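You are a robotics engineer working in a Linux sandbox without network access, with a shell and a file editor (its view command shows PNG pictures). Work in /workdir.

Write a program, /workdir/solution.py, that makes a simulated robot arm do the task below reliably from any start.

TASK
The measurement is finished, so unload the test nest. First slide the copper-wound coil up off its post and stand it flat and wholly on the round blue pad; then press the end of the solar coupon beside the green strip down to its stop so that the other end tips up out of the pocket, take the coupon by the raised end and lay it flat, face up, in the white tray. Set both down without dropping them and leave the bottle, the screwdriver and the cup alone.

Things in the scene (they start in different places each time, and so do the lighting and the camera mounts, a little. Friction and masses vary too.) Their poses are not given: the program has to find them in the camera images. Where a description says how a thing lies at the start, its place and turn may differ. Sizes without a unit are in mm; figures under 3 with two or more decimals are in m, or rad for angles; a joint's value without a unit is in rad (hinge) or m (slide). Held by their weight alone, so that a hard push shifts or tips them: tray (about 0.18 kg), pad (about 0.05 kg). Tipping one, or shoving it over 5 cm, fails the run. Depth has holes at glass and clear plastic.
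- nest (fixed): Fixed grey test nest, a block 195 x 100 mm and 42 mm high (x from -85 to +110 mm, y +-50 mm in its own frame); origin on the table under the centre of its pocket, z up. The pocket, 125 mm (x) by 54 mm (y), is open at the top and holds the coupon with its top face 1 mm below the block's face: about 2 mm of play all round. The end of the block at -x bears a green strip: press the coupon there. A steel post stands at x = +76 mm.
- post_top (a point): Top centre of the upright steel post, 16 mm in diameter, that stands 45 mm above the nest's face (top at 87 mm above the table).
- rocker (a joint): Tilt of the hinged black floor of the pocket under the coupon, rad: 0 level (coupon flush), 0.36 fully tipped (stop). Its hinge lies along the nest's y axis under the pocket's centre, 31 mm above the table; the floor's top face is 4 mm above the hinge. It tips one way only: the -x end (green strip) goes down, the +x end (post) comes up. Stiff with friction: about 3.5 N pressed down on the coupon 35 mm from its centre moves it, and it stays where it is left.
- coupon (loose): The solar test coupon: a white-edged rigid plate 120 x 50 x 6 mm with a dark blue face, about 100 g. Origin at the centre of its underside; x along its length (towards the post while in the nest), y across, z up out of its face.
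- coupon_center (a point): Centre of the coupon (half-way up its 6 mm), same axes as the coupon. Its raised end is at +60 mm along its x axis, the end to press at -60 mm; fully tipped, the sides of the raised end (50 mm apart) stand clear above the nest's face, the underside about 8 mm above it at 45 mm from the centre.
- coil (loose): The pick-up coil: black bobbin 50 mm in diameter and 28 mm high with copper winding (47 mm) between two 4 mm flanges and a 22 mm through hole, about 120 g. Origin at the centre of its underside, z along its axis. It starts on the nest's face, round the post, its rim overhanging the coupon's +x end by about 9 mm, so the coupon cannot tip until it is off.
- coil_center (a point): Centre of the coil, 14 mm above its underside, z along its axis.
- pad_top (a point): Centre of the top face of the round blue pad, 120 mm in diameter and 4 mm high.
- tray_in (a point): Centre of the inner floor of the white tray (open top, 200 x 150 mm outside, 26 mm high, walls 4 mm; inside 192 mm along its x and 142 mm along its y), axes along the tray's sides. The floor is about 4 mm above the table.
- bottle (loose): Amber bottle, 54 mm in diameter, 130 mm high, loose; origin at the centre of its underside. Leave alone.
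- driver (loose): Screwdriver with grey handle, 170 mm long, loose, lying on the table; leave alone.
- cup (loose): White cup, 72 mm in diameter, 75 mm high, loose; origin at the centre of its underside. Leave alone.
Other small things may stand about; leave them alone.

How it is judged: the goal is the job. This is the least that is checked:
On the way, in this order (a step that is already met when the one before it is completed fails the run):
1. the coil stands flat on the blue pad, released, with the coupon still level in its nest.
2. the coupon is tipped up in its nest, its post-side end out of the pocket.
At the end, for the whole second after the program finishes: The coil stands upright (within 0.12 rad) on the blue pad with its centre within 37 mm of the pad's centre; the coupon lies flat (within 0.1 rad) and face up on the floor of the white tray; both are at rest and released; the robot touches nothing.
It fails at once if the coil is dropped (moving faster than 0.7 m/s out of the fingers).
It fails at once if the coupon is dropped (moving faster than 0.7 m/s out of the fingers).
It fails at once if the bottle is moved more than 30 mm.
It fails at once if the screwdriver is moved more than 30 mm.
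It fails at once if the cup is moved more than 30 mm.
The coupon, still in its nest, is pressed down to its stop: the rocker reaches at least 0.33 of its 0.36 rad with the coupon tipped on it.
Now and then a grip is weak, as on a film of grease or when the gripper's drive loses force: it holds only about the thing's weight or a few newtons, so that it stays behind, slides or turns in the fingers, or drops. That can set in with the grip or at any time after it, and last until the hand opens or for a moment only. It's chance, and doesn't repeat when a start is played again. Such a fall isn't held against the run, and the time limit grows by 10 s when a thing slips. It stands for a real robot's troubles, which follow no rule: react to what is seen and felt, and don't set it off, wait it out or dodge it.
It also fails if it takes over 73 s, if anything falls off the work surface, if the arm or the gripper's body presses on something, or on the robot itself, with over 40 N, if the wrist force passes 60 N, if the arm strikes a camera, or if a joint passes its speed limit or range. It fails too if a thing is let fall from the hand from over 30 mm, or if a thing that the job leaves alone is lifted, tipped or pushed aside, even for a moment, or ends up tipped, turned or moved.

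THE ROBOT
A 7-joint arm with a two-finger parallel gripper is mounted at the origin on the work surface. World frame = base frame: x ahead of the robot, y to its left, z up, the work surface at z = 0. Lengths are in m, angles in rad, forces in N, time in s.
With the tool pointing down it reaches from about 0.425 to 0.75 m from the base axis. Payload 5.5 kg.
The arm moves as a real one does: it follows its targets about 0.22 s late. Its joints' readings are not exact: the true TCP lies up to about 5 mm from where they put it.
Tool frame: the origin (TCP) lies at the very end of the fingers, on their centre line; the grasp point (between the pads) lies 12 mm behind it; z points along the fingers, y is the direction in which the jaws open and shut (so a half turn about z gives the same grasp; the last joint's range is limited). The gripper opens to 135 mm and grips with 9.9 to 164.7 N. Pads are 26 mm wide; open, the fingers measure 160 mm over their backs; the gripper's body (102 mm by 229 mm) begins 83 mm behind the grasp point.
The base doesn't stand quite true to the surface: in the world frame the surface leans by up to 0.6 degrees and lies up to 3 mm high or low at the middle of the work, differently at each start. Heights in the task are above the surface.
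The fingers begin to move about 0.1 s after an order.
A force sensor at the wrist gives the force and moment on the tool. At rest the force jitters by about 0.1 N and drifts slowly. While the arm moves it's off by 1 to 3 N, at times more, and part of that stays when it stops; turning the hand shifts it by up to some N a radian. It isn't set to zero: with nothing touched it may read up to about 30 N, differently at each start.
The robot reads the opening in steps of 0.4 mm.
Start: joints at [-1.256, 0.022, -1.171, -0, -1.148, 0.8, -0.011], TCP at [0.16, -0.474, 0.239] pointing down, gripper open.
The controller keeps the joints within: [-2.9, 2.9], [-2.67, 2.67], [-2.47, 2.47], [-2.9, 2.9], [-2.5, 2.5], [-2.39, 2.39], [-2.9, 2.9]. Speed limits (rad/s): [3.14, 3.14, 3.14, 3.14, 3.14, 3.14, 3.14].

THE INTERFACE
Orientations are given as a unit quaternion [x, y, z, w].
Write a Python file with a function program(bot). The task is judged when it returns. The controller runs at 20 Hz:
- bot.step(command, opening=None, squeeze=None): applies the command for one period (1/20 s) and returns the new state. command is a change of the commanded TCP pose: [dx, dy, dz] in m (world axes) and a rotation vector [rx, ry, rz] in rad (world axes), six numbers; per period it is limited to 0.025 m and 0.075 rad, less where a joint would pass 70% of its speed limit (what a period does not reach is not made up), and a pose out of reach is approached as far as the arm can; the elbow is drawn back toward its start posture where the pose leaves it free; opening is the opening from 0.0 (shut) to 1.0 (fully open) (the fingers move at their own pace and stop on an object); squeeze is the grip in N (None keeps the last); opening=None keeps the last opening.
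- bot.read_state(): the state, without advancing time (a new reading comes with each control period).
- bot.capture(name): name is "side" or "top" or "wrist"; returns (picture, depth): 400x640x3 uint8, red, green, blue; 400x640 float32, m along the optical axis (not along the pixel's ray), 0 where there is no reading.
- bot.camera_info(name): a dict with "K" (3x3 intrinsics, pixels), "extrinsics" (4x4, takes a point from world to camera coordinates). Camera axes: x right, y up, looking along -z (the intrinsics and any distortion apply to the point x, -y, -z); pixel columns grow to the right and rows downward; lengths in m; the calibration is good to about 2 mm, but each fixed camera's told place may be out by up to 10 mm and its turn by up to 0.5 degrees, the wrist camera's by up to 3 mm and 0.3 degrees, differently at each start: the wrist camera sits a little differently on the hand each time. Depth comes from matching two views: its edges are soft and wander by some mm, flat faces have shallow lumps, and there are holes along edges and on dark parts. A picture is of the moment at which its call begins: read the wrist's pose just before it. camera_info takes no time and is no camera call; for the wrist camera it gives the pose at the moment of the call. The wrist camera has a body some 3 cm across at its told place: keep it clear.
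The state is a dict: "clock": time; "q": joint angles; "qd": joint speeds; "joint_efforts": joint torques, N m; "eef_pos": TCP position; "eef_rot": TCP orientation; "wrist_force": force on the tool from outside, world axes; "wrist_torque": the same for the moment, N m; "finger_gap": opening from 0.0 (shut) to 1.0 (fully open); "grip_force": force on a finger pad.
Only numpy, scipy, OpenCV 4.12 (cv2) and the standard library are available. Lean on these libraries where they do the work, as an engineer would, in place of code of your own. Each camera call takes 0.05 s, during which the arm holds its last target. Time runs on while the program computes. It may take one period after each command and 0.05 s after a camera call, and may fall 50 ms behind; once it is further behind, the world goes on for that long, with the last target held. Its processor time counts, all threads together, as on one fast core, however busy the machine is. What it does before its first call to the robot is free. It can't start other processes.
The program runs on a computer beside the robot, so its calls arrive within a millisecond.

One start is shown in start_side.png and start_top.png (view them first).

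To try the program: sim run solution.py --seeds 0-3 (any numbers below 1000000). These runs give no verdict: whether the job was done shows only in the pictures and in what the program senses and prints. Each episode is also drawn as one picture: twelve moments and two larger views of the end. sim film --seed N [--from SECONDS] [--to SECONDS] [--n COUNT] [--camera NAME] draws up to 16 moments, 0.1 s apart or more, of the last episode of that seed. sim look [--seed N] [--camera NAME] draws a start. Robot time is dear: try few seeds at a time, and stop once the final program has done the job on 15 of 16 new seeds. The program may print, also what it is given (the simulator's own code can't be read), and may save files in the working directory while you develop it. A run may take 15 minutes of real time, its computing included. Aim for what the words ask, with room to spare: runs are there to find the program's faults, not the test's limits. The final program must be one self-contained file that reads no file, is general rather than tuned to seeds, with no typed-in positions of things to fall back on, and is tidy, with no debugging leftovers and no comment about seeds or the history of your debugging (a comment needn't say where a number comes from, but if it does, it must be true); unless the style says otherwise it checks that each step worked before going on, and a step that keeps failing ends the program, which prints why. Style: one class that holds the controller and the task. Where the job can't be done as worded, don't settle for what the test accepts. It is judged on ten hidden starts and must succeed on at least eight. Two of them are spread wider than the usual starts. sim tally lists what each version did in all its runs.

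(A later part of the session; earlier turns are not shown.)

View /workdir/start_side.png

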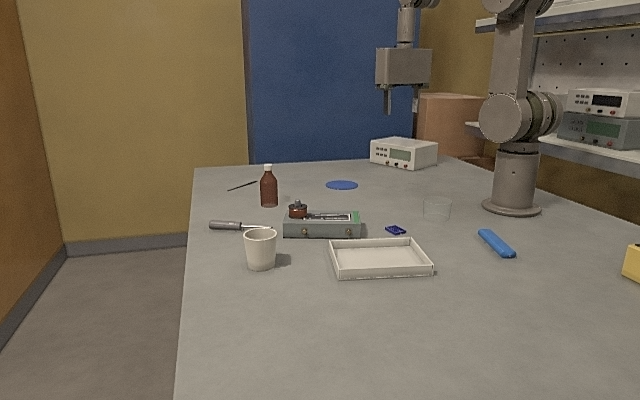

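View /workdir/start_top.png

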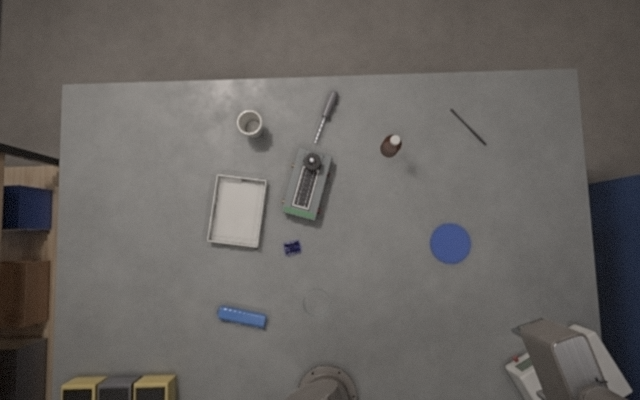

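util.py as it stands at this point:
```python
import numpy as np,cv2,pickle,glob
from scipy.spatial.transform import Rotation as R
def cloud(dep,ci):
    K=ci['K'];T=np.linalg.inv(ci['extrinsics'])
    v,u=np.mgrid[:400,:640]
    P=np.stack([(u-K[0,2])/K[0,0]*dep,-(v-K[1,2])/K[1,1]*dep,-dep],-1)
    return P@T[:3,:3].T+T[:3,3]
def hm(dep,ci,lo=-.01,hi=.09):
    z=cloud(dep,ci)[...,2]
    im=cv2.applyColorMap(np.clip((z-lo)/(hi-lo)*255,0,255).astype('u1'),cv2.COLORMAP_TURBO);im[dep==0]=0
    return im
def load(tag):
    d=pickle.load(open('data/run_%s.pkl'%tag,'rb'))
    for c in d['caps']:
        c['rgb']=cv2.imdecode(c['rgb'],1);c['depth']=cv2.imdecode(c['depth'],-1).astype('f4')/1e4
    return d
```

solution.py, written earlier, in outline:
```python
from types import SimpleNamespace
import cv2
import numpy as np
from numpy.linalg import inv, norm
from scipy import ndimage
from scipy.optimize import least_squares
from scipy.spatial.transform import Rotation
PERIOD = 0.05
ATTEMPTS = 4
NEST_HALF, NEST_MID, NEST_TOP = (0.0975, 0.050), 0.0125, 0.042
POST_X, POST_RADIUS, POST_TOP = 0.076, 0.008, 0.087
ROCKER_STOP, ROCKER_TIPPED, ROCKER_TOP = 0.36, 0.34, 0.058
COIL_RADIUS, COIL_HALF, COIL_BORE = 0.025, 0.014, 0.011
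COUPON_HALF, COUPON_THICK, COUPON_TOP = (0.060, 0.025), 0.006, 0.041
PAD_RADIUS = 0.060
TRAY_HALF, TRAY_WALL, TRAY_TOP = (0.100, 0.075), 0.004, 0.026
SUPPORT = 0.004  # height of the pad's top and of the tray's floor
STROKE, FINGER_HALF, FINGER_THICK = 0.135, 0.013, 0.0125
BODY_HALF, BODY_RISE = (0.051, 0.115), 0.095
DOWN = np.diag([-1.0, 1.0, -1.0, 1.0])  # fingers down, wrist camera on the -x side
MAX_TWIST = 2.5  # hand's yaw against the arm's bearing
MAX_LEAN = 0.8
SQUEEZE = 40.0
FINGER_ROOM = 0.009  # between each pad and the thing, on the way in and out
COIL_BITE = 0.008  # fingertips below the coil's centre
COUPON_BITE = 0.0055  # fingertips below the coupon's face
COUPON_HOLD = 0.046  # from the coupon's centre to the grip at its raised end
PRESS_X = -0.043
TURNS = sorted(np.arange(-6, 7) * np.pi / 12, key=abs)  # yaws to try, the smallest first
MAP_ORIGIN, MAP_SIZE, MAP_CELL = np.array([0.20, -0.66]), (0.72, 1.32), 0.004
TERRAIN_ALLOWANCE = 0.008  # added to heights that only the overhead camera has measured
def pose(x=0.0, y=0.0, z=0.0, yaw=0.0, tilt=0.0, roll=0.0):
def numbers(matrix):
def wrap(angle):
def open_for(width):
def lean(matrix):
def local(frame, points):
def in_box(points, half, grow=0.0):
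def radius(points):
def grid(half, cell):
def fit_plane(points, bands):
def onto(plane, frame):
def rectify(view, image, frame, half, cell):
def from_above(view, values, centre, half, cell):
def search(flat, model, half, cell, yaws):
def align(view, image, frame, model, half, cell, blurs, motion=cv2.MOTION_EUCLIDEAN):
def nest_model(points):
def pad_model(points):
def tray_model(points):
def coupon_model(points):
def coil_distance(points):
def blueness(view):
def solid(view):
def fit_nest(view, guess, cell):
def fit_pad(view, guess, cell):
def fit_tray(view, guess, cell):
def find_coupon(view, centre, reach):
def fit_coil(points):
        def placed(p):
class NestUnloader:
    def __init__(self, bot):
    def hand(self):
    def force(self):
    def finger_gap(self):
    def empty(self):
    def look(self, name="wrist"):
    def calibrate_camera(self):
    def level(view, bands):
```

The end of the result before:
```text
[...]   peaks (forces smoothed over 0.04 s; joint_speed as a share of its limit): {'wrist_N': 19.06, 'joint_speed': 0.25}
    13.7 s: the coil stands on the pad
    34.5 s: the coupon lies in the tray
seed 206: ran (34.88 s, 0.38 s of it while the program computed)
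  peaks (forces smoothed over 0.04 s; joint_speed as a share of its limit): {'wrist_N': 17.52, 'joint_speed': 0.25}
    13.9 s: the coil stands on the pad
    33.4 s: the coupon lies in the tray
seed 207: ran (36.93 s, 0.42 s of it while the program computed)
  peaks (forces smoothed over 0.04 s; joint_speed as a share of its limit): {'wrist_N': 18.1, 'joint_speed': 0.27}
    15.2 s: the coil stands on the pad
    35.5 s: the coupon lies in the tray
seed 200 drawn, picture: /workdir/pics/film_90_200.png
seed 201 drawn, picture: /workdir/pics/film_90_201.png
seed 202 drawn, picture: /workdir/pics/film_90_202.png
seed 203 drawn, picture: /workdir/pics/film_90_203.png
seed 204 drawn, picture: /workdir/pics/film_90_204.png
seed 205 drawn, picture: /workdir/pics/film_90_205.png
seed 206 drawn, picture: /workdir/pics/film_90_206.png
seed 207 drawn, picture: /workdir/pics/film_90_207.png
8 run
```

```bash
cd /workdir; sim run solution.py --seeds 208-215 | grep -v -e printed -e drawn; python3 -c "
import cv2,glob,numpy as np
I=[cv2.imread(sorted(glob.glob(f'pics/film_*_{s}.png'))[-1])[675:] for s in range(200,216)]
I=[cv2.resize(i,None,fx=.55,fy=.55,interpolation=cv2.INTER_AREA) for i in I];I+=[I[0]*0]*2
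cv2.imwrite('m.png',np.vstack([np.hstack(I[i*3:i*3+3]) for i in range(6)]))"
```

View /workdir/m.png

```text
seed 208: ran (60.93 s, 0.97 s of it while the program computed)
  peaks (forces smoothed over 0.04 s; joint_speed as a share of its limit): {'wrist_N': 18.43, 'joint_speed': 0.45}
    14.7 s: the coil stands on the pad
    27.3 s: a slip, a bump or no clear view; letting go to look again
    36.7 s: a slip, a bump or no clear view; letting go to look again
    59.5 s: the coupon lies in the tray
seed 209: ran (36.06 s, 0.51 s of it while the program computed)
  peaks (forces smoothed over 0.04 s; joint_speed as a share of its limit): {'wrist_N': 17.49, 'joint_speed': 0.25}
    14.2 s: the coil stands on the pad
    34.6 s: the coupon lies in the tray
seed 210: ran (36.96 s, 0.41 s of it while the program computed)
  peaks (forces smoothed over 0.04 s; joint_speed as a share of its limit): {'wrist_N': 17.2, 'joint_speed': 0.28}
    15.4 s: the coil stands on the pad
    35.5 s: the coupon lies in the tray
seed 211: ran (35.54 s, 0.44 s of it while the program computed)
  peaks (forces smoothed over 0.04 s; joint_speed as a share of its limit): {'wrist_N': 18.41, 'joint_speed': 0.28}
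    13.8 s: the coil stands on the pad
    34.1 s: the coupon lies in the tray
seed 212: ran (43.45 s, 0.6 s of it while the program computed)
  peaks (forces smoothed over 0.04 s; joint_speed as a share of its limit): {'wrist_N': 20.38, 'joint_speed': 0.38}
    14.1 s: the coil stands on the pad
    27.1 s: a slip, a bump or no clear view; letting go to look again
    42.0 s: the coupon lies in the tray
seed 213: ran (34.48 s, 0.43 s of it while the program computed)
  peaks (forces smoothed over 0.04 s; joint_speed as a share of its limit): {'wrist_N': 18.55, 'joint_speed': 0.28}
    13.3 s: the coil stands on the pad
    33.0 s: the coupon lies in the tray
seed 214: ran (35.25 s, 0.4 s of it while the program computed)
  peaks (forces smoothed over 0.04 s; joint_speed as a share of its limit): {'wrist_N': 19.39, 'joint_speed': 0.27}
    13.6 s: the coil stands on the pad
    33.8 s: the coupon lies in the tray
seed 215: ran (54.38 s, 0.72 s of it while the program computed)
  peaks (forces smoothed over 0.04 s; joint_speed as a share of its limit): {'wrist_N': 18.58, 'joint_speed': 0.36}
    15.3 s: the coil stands on the pad
    28.2 s: a slip, a bump or no clear view; letting go to look again
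    52.9 s: the coupon lies in the tray
8 run
```

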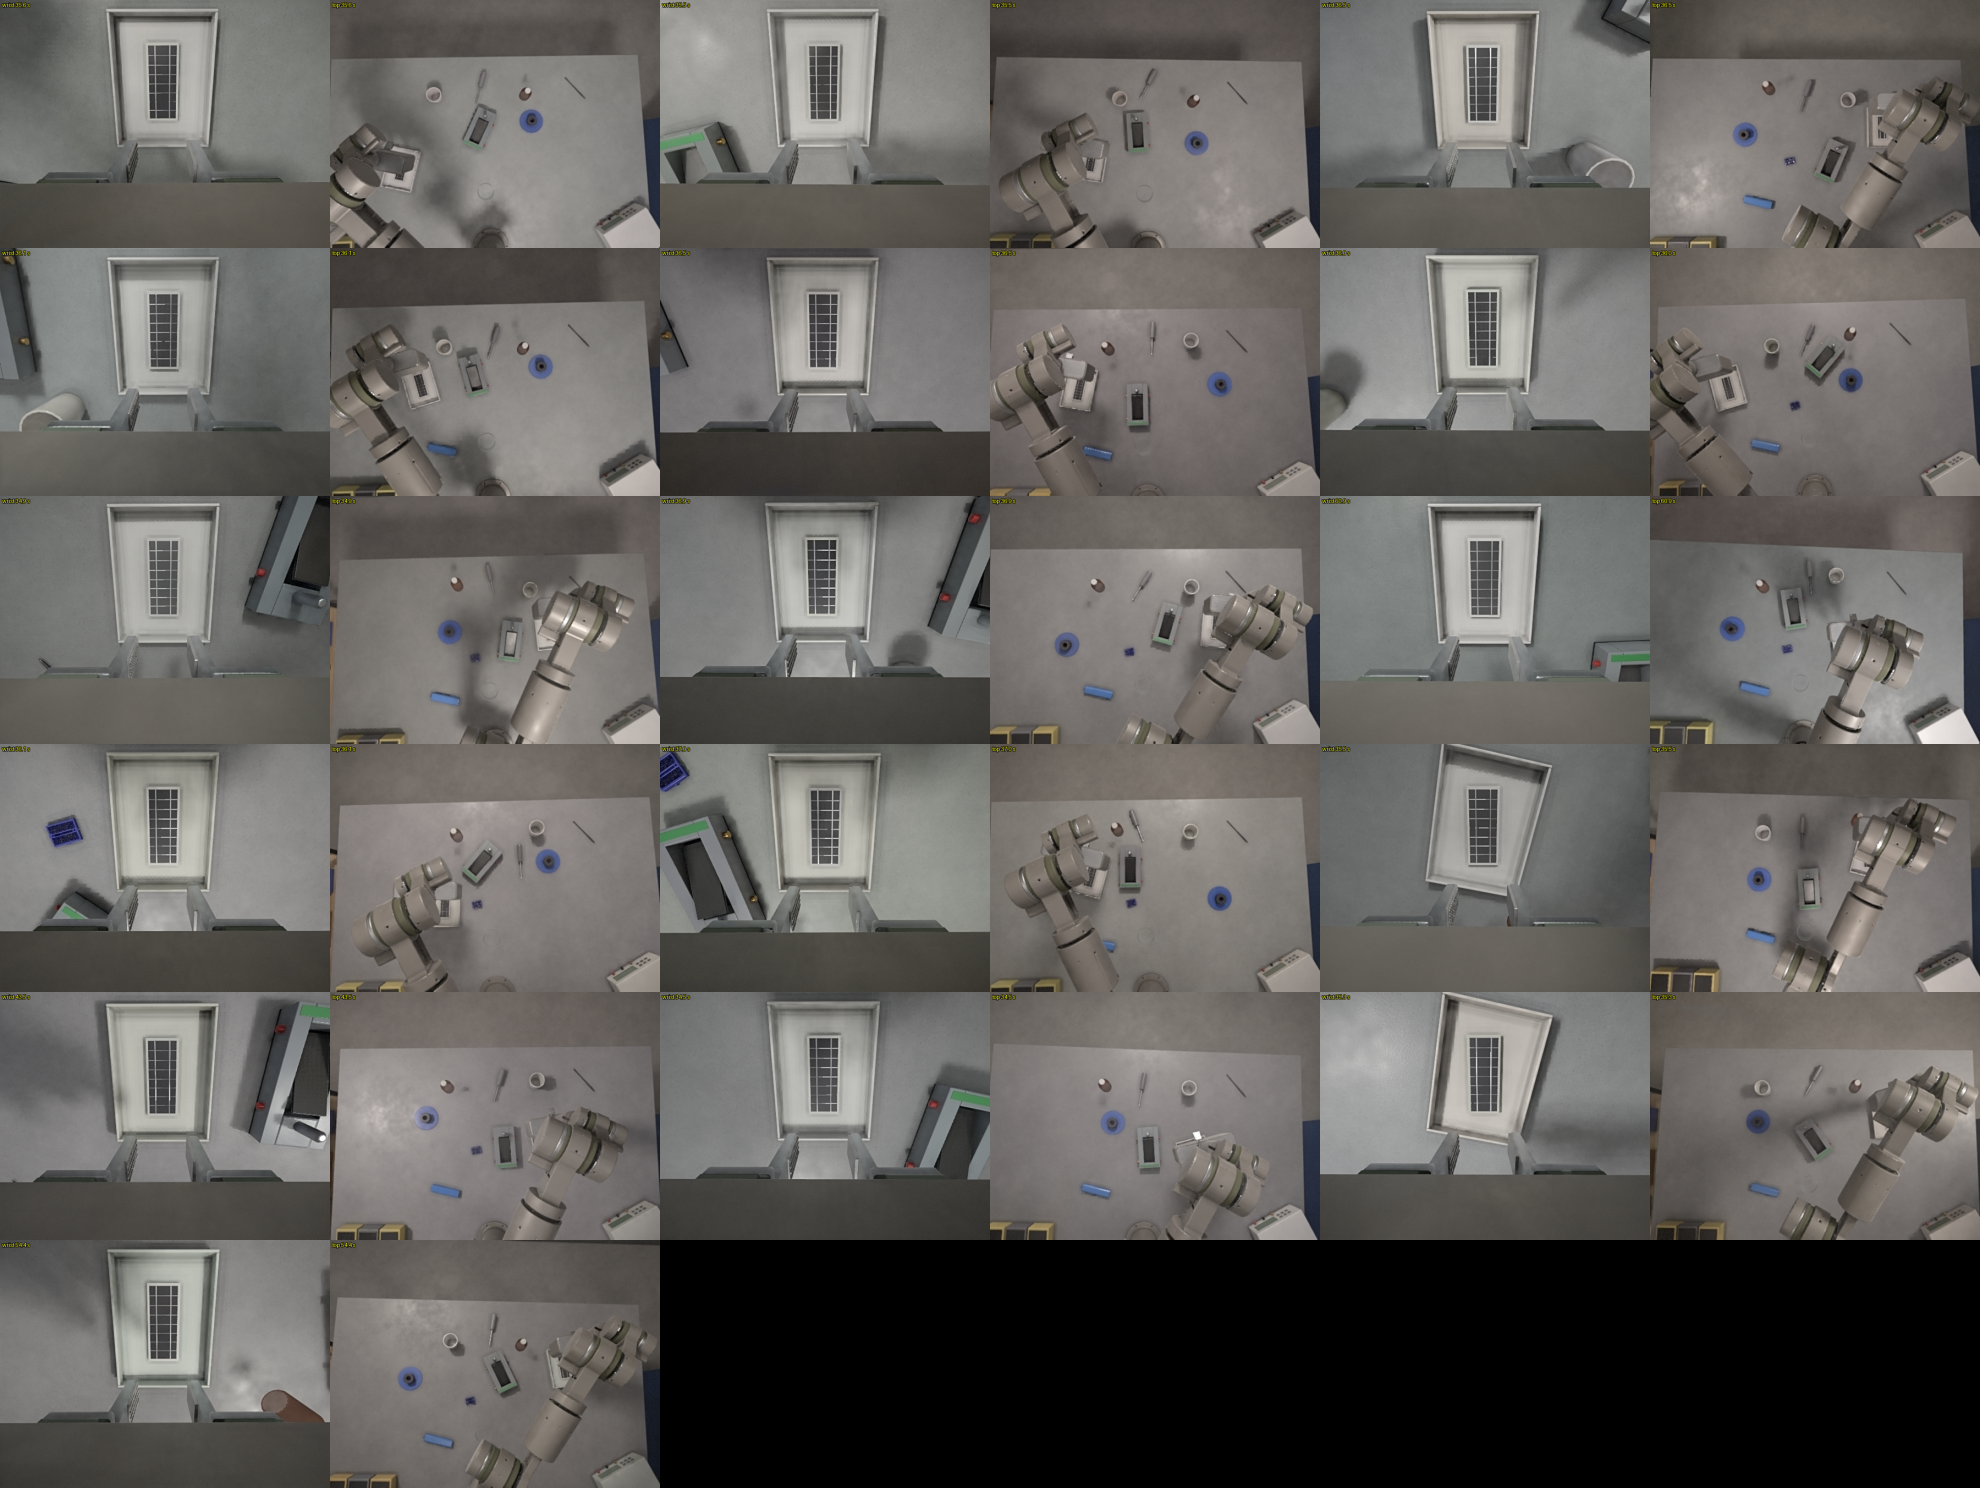

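```bash
cd /workdir; cat > cmp.py <<'E'
import subprocess,cv2,numpy as np
def film(*a): return cv2.imread(subprocess.run(['sim','film',*map(str,a)],capture_output=True,text=True).stdout.split()[-1])
R=[film('--seed',s,'--from',t-.7,'--to',t+1.4,'--n',4,'--camera','wrist') for s,t in((208,27.3),(208,36.7),(212,27.1),(215,28.2))]
print(R[0].shape);cv2.imwrite('m.png',np.vstack(R))
R=[film('--seed',s,'--from',a,'--to',b,'--n',4,'--camera','side') for s,a,b in((211,29,35.5),(214,29,35.2),(205,5,35.9),(203,9,36))]
cv2.imwrite('m2.png',np.vstack(R))
E
python3 cmp.py; sim tally | tail -8
```

View /workdir/m.png

View /workdir/m2.png

```text
(900, 1200, 3)
version 9, dev.py: 5 runs, on seeds 23-27; peak wrist force 19 N, highest fall 69 mm, largest shift of a thing to be left alone 0 mm
version 10, grab.py: 30 runs, on seeds 100-129; peak wrist force 0 N, highest fall 0 mm, largest shift of a thing to be left alone 0 mm
version 11, dev.py: 6 runs, on seeds 108,111,113,117,124,129; peak wrist force 19 N, highest fall 1 mm, largest shift of a thing to be left alone 0 mm
version 12, dev.py: 3 runs, on seeds 30-32; peak wrist force 27 N, highest fall 22 mm, largest shift of a thing to be left alone 0 mm
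version 13, dev.py: 2 runs, on seeds 33-34; peak wrist force 18 N, highest fall 29 mm, largest shift of a thing to be left alone 0 mm
version 14, dev.py: 2 runs, on seeds 35-36; peak wrist force 26 N, highest fall 30 mm, largest shift of a thing to be left alone 0 mm
version 15, dev.py: 1 runs, on seeds 32; peak wrist force 23 N, highest fall 18 mm, largest shift of a thing to be left alone 0 mm
version 16, solution.py as it stands: 16 runs, on seeds 200-215; peak wrist force 20 N, highest fall 0 mm, largest shift of a thing to be left alone 0 mm
```

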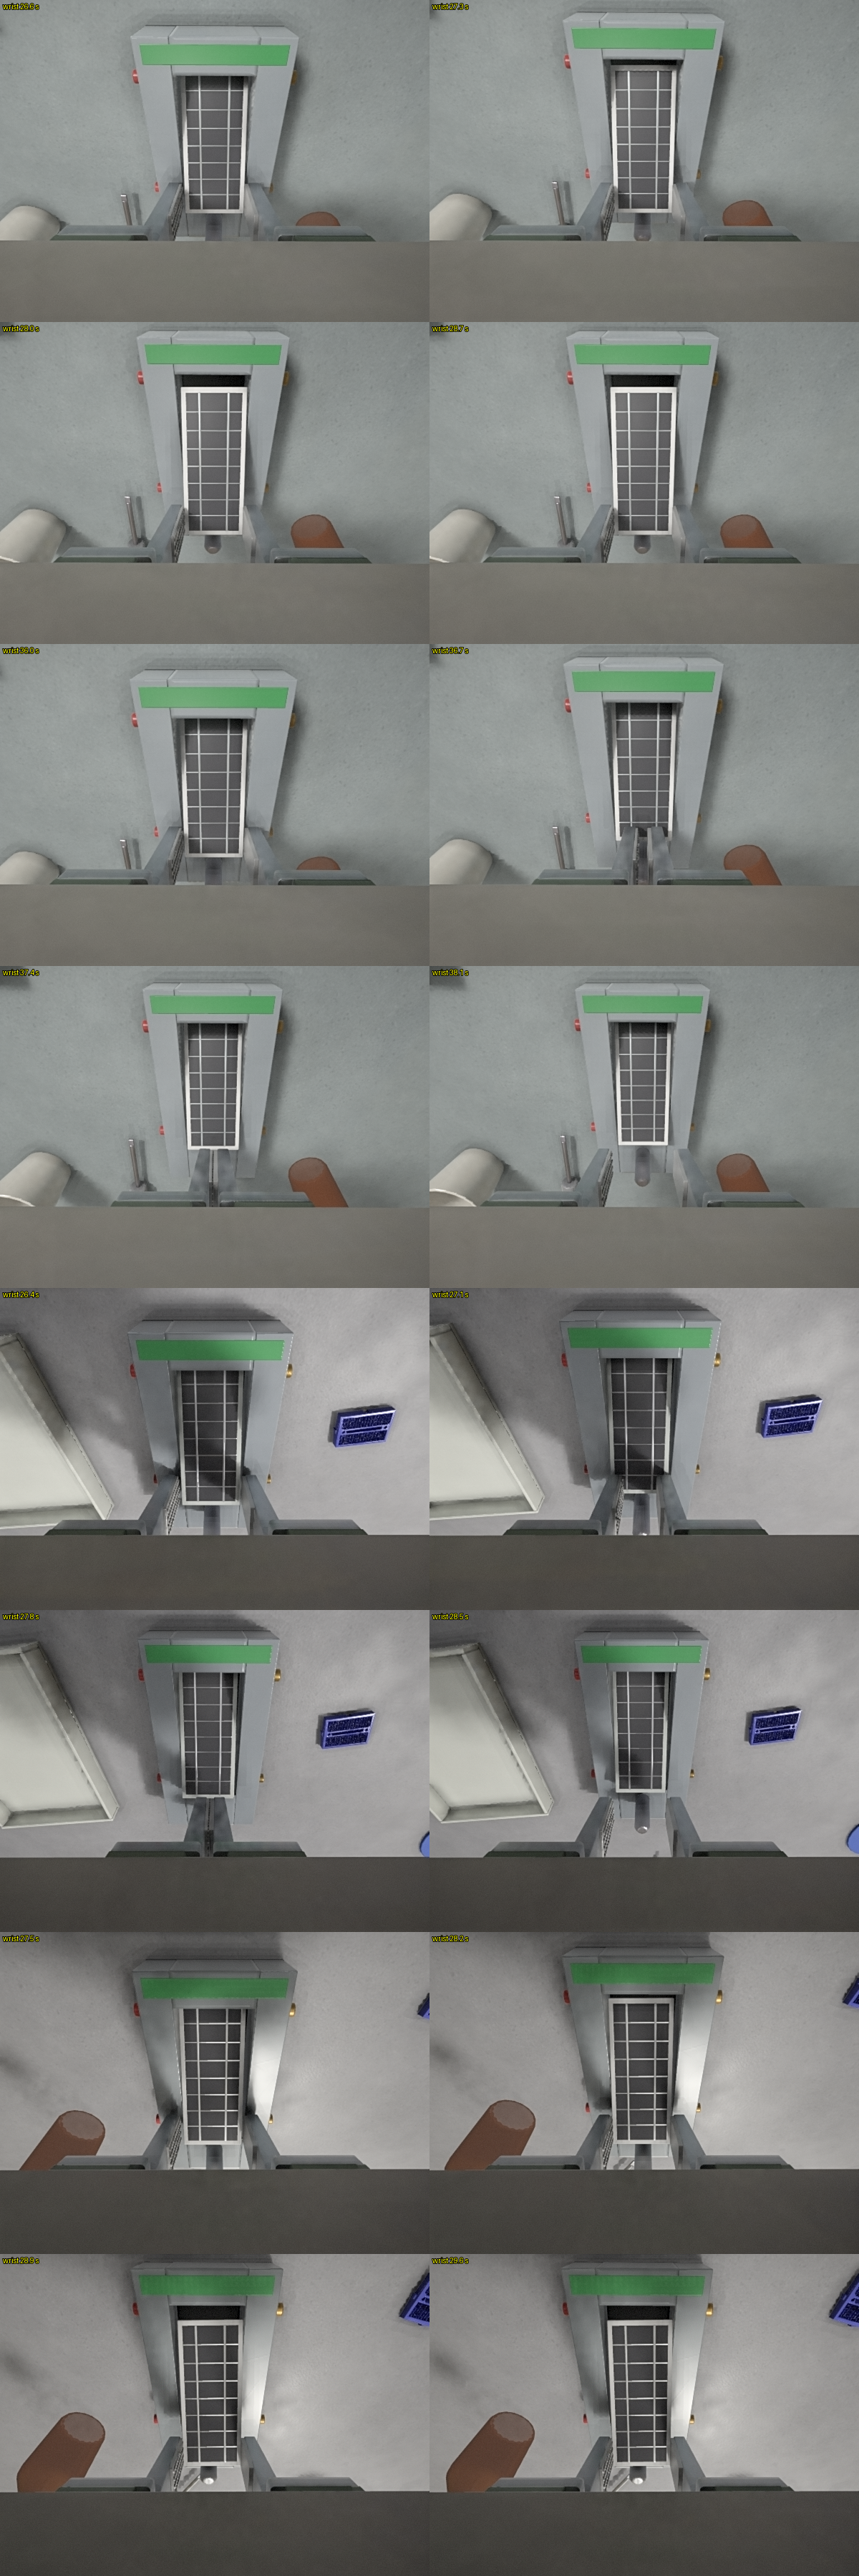

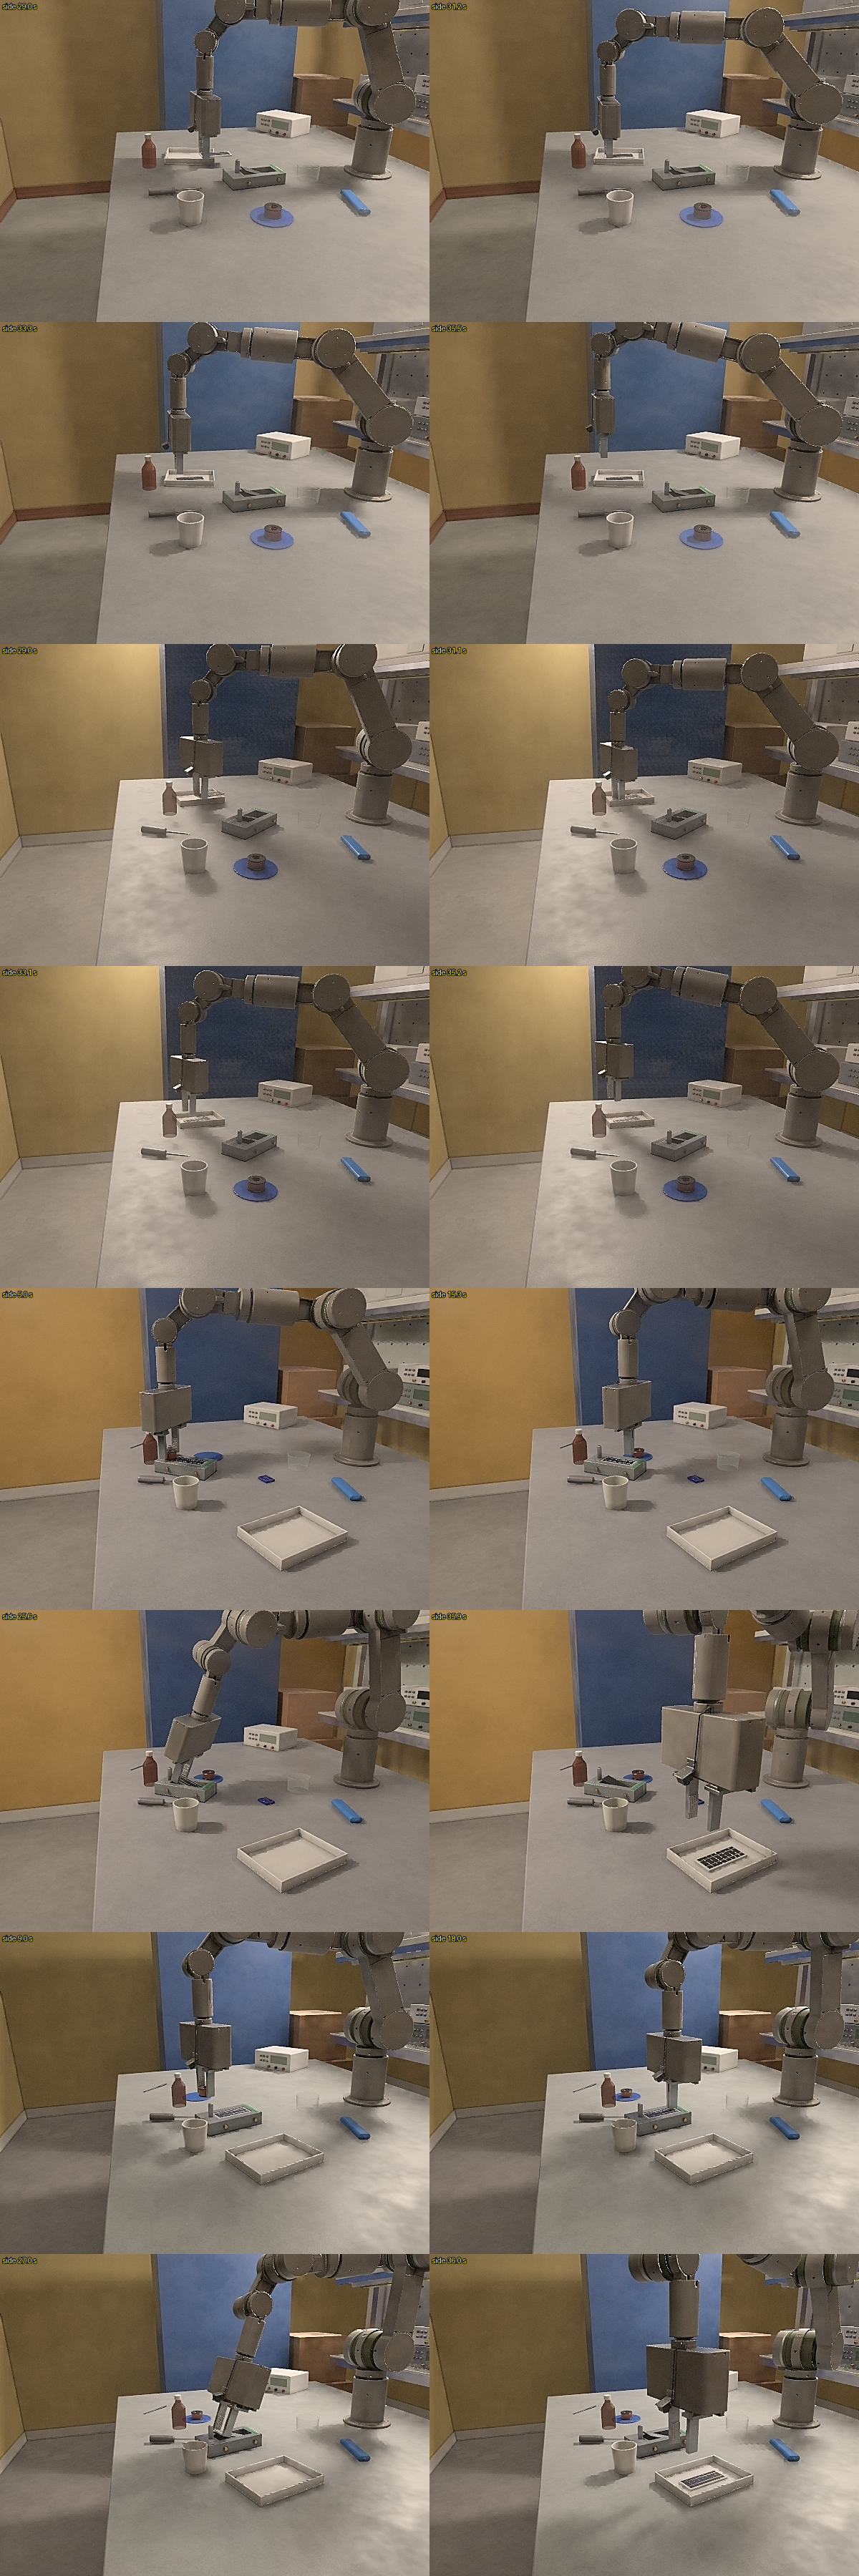

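```bash
cd /workdir; cat > an.py <<'E'
from util import *
import solution as S
np.set_printoptions(precision=0,suppress=True,linewidth=200)
class B:
    def __init__(s,d): s.d=d
    def read_state(s): return s.d['s']
    def camera_info(s,n): return s.d[n][2]
    def capture(s,n): return s.d[n][:2]
d=pickle.load(open(sorted(glob.glob('data/start*'))[0],'rb'));u=S.NestUnloader(B(d));v=u.look();P=S.local(v.hand,v.points[305:,250:400][v.depth[305:,250:400]>0])
for z in (.10,.12,.14): m=abs(P[:,2]-z)<.01; print('camera-side face',z,np.median(P[m,0])*1e3 if m.any() else None)
for f in sorted(glob.glob('data/top*')):
    d=pickle.load(open(f,'rb'));u=S.NestUnloader(B(d));top=[];fits=[]
    lv=S.NestUnloader.level;u.level=lambda v,b:(top.append(v),lv(v,b))[1]
    al=S.align;S.align=lambda *a:(fits.append(al(*a)),fits[-1])[1];g=[];u.move=lambda w,**k:g.append(w[0])
    try:u.survey()
    except RuntimeError:pass
    S.align=al;u.nest=g[0]@S.pose(-.03,z=-.17);u.tray=S.pose(*S.numbers(fits[1][0])[:2],0,S.numbers(fits[1][0])[3]);u.pad=fits[2][0]
    half=np.divide(S.MAP_SIZE,2);H=S.from_above(top[0],top[0].points[...,2],S.MAP_ORIGIN+half,half,S.MAP_CELL);u.map_terrain(H)
    cap=u.cells[(H>.11)&(u.cells[...,0]>.4)].mean(0);got=[]
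    u.travel=lambda p:got.append(p)
    u.target=u.nest@S.pose(.012,z=.076);u.held=S.SimpleNamespace(grip=S.pose(-.046,z=.0055),width=.05);u.place_coupon()
    u.target=u.nest@S.pose(.076,z=.1);u.held=S.SimpleNamespace(grip=S.pose(z=.008),width=.05);u.place_coil()
    out=[]
    for h in got:
        c=S.local(h,cap);dx=max(-.033-c[0],c[0]-.069,0);dy=max(abs(c[1])-.115,0);out.append((np.hypot(dx,dy)-.016)*1e3)
    if min(out)<60:print(f[-12:],np.array(out))
E
python3 an.py
```

```text
camera-side face 0.1 -27.031359
camera-side face 0.12 -32.978653
camera-side face 0.14 -33.068813
48971830.pkl [401.  45.]
26199721.pkl [287.  35.]
33178038.pkl [437.  54.]
32384640.pkl [ 29. 488.]
```

```bash
cd /workdir; rm -rf data __pycache__ an.py cmp.py dev.py ev.py ev2.py grab.py harness.txt inject.txt mk.sh off.py tr.py util.py m.png m2.png; grep -n -i -e seed -e 'print(' solution.py; ls; sim tally | cut -c1-170
```

```text
676:        print(f"{self.state['clock']:.1f} s: a slip, a bump or no clear view; letting go to look again")
908:            print(f"{self.state['clock']:.1f} s: the coil stands on the pad")
910:            print(f"{self.state['clock']:.1f} s: the coupon lies in the tray")
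912:            print(f"{self.state['clock']:.1f} s: stopped, {reason}")
pics
solution.py
start_side.png
start_top.png
versions 1-4: 10 runs
version 5, dev.py: 6 runs, on seeds 1-6; peak wrist force 21 N, highest fall 0 mm, largest shift of a thing to be left alone 0 mm
version 6, dev.py: 6 runs, on seeds 7-12; peak wrist force 61 N, highest fall 0 mm, largest shift of a thing to be left alone 0 mm
version 7, dev.py: 6 runs, on seeds 12-17; peak wrist force 29 N, highest fall 27 mm, largest shift of a thing to be left alone 0 mm
version 8, dev.py: 5 runs, on seeds 18-22; peak wrist force 68 N, highest fall 37 mm, largest shift of a thing to be left alone 0 mm
version 9, dev.py: 5 runs, on seeds 23-27; peak wrist force 19 N, highest fall 69 mm, largest shift of a thing to be left alone 0 mm
version 10, grab.py: 30 runs, on seeds 100-129; peak wrist force 0 N, highest fall 0 mm, largest shift of a thing to be left alone 0 mm
version 11, dev.py: 6 runs, on seeds 108,111,113,117,124,129; peak wrist force 19 N, highest fall 1 mm, largest shift of a thing to be left alone 0 mm
version 12, dev.py: 3 runs, on seeds 30-32; peak wrist force 27 N, highest fall 22 mm, largest shift of a thing to be left alone 0 mm
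version 13, dev.py: 2 runs, on seeds 33-34; peak wrist force 18 N, highest fall 29 mm, largest shift of a thing to be left alone 0 mm
version 14, dev.py: 2 runs, on seeds 35-36; peak wrist force 26 N, highest fall 30 mm, largest shift of a thing to be left alone 0 mm
version 15, dev.py: 1 runs, on seeds 32; peak wrist force 23 N, highest fall 18 mm, largest shift of a thing to be left alone 0 mm
version 16, solution.py as it stands: 16 runs, on seeds 200-215; peak wrist force 20 N, highest fall 0 mm, largest shift of a thing to be left alone 0 mm
```

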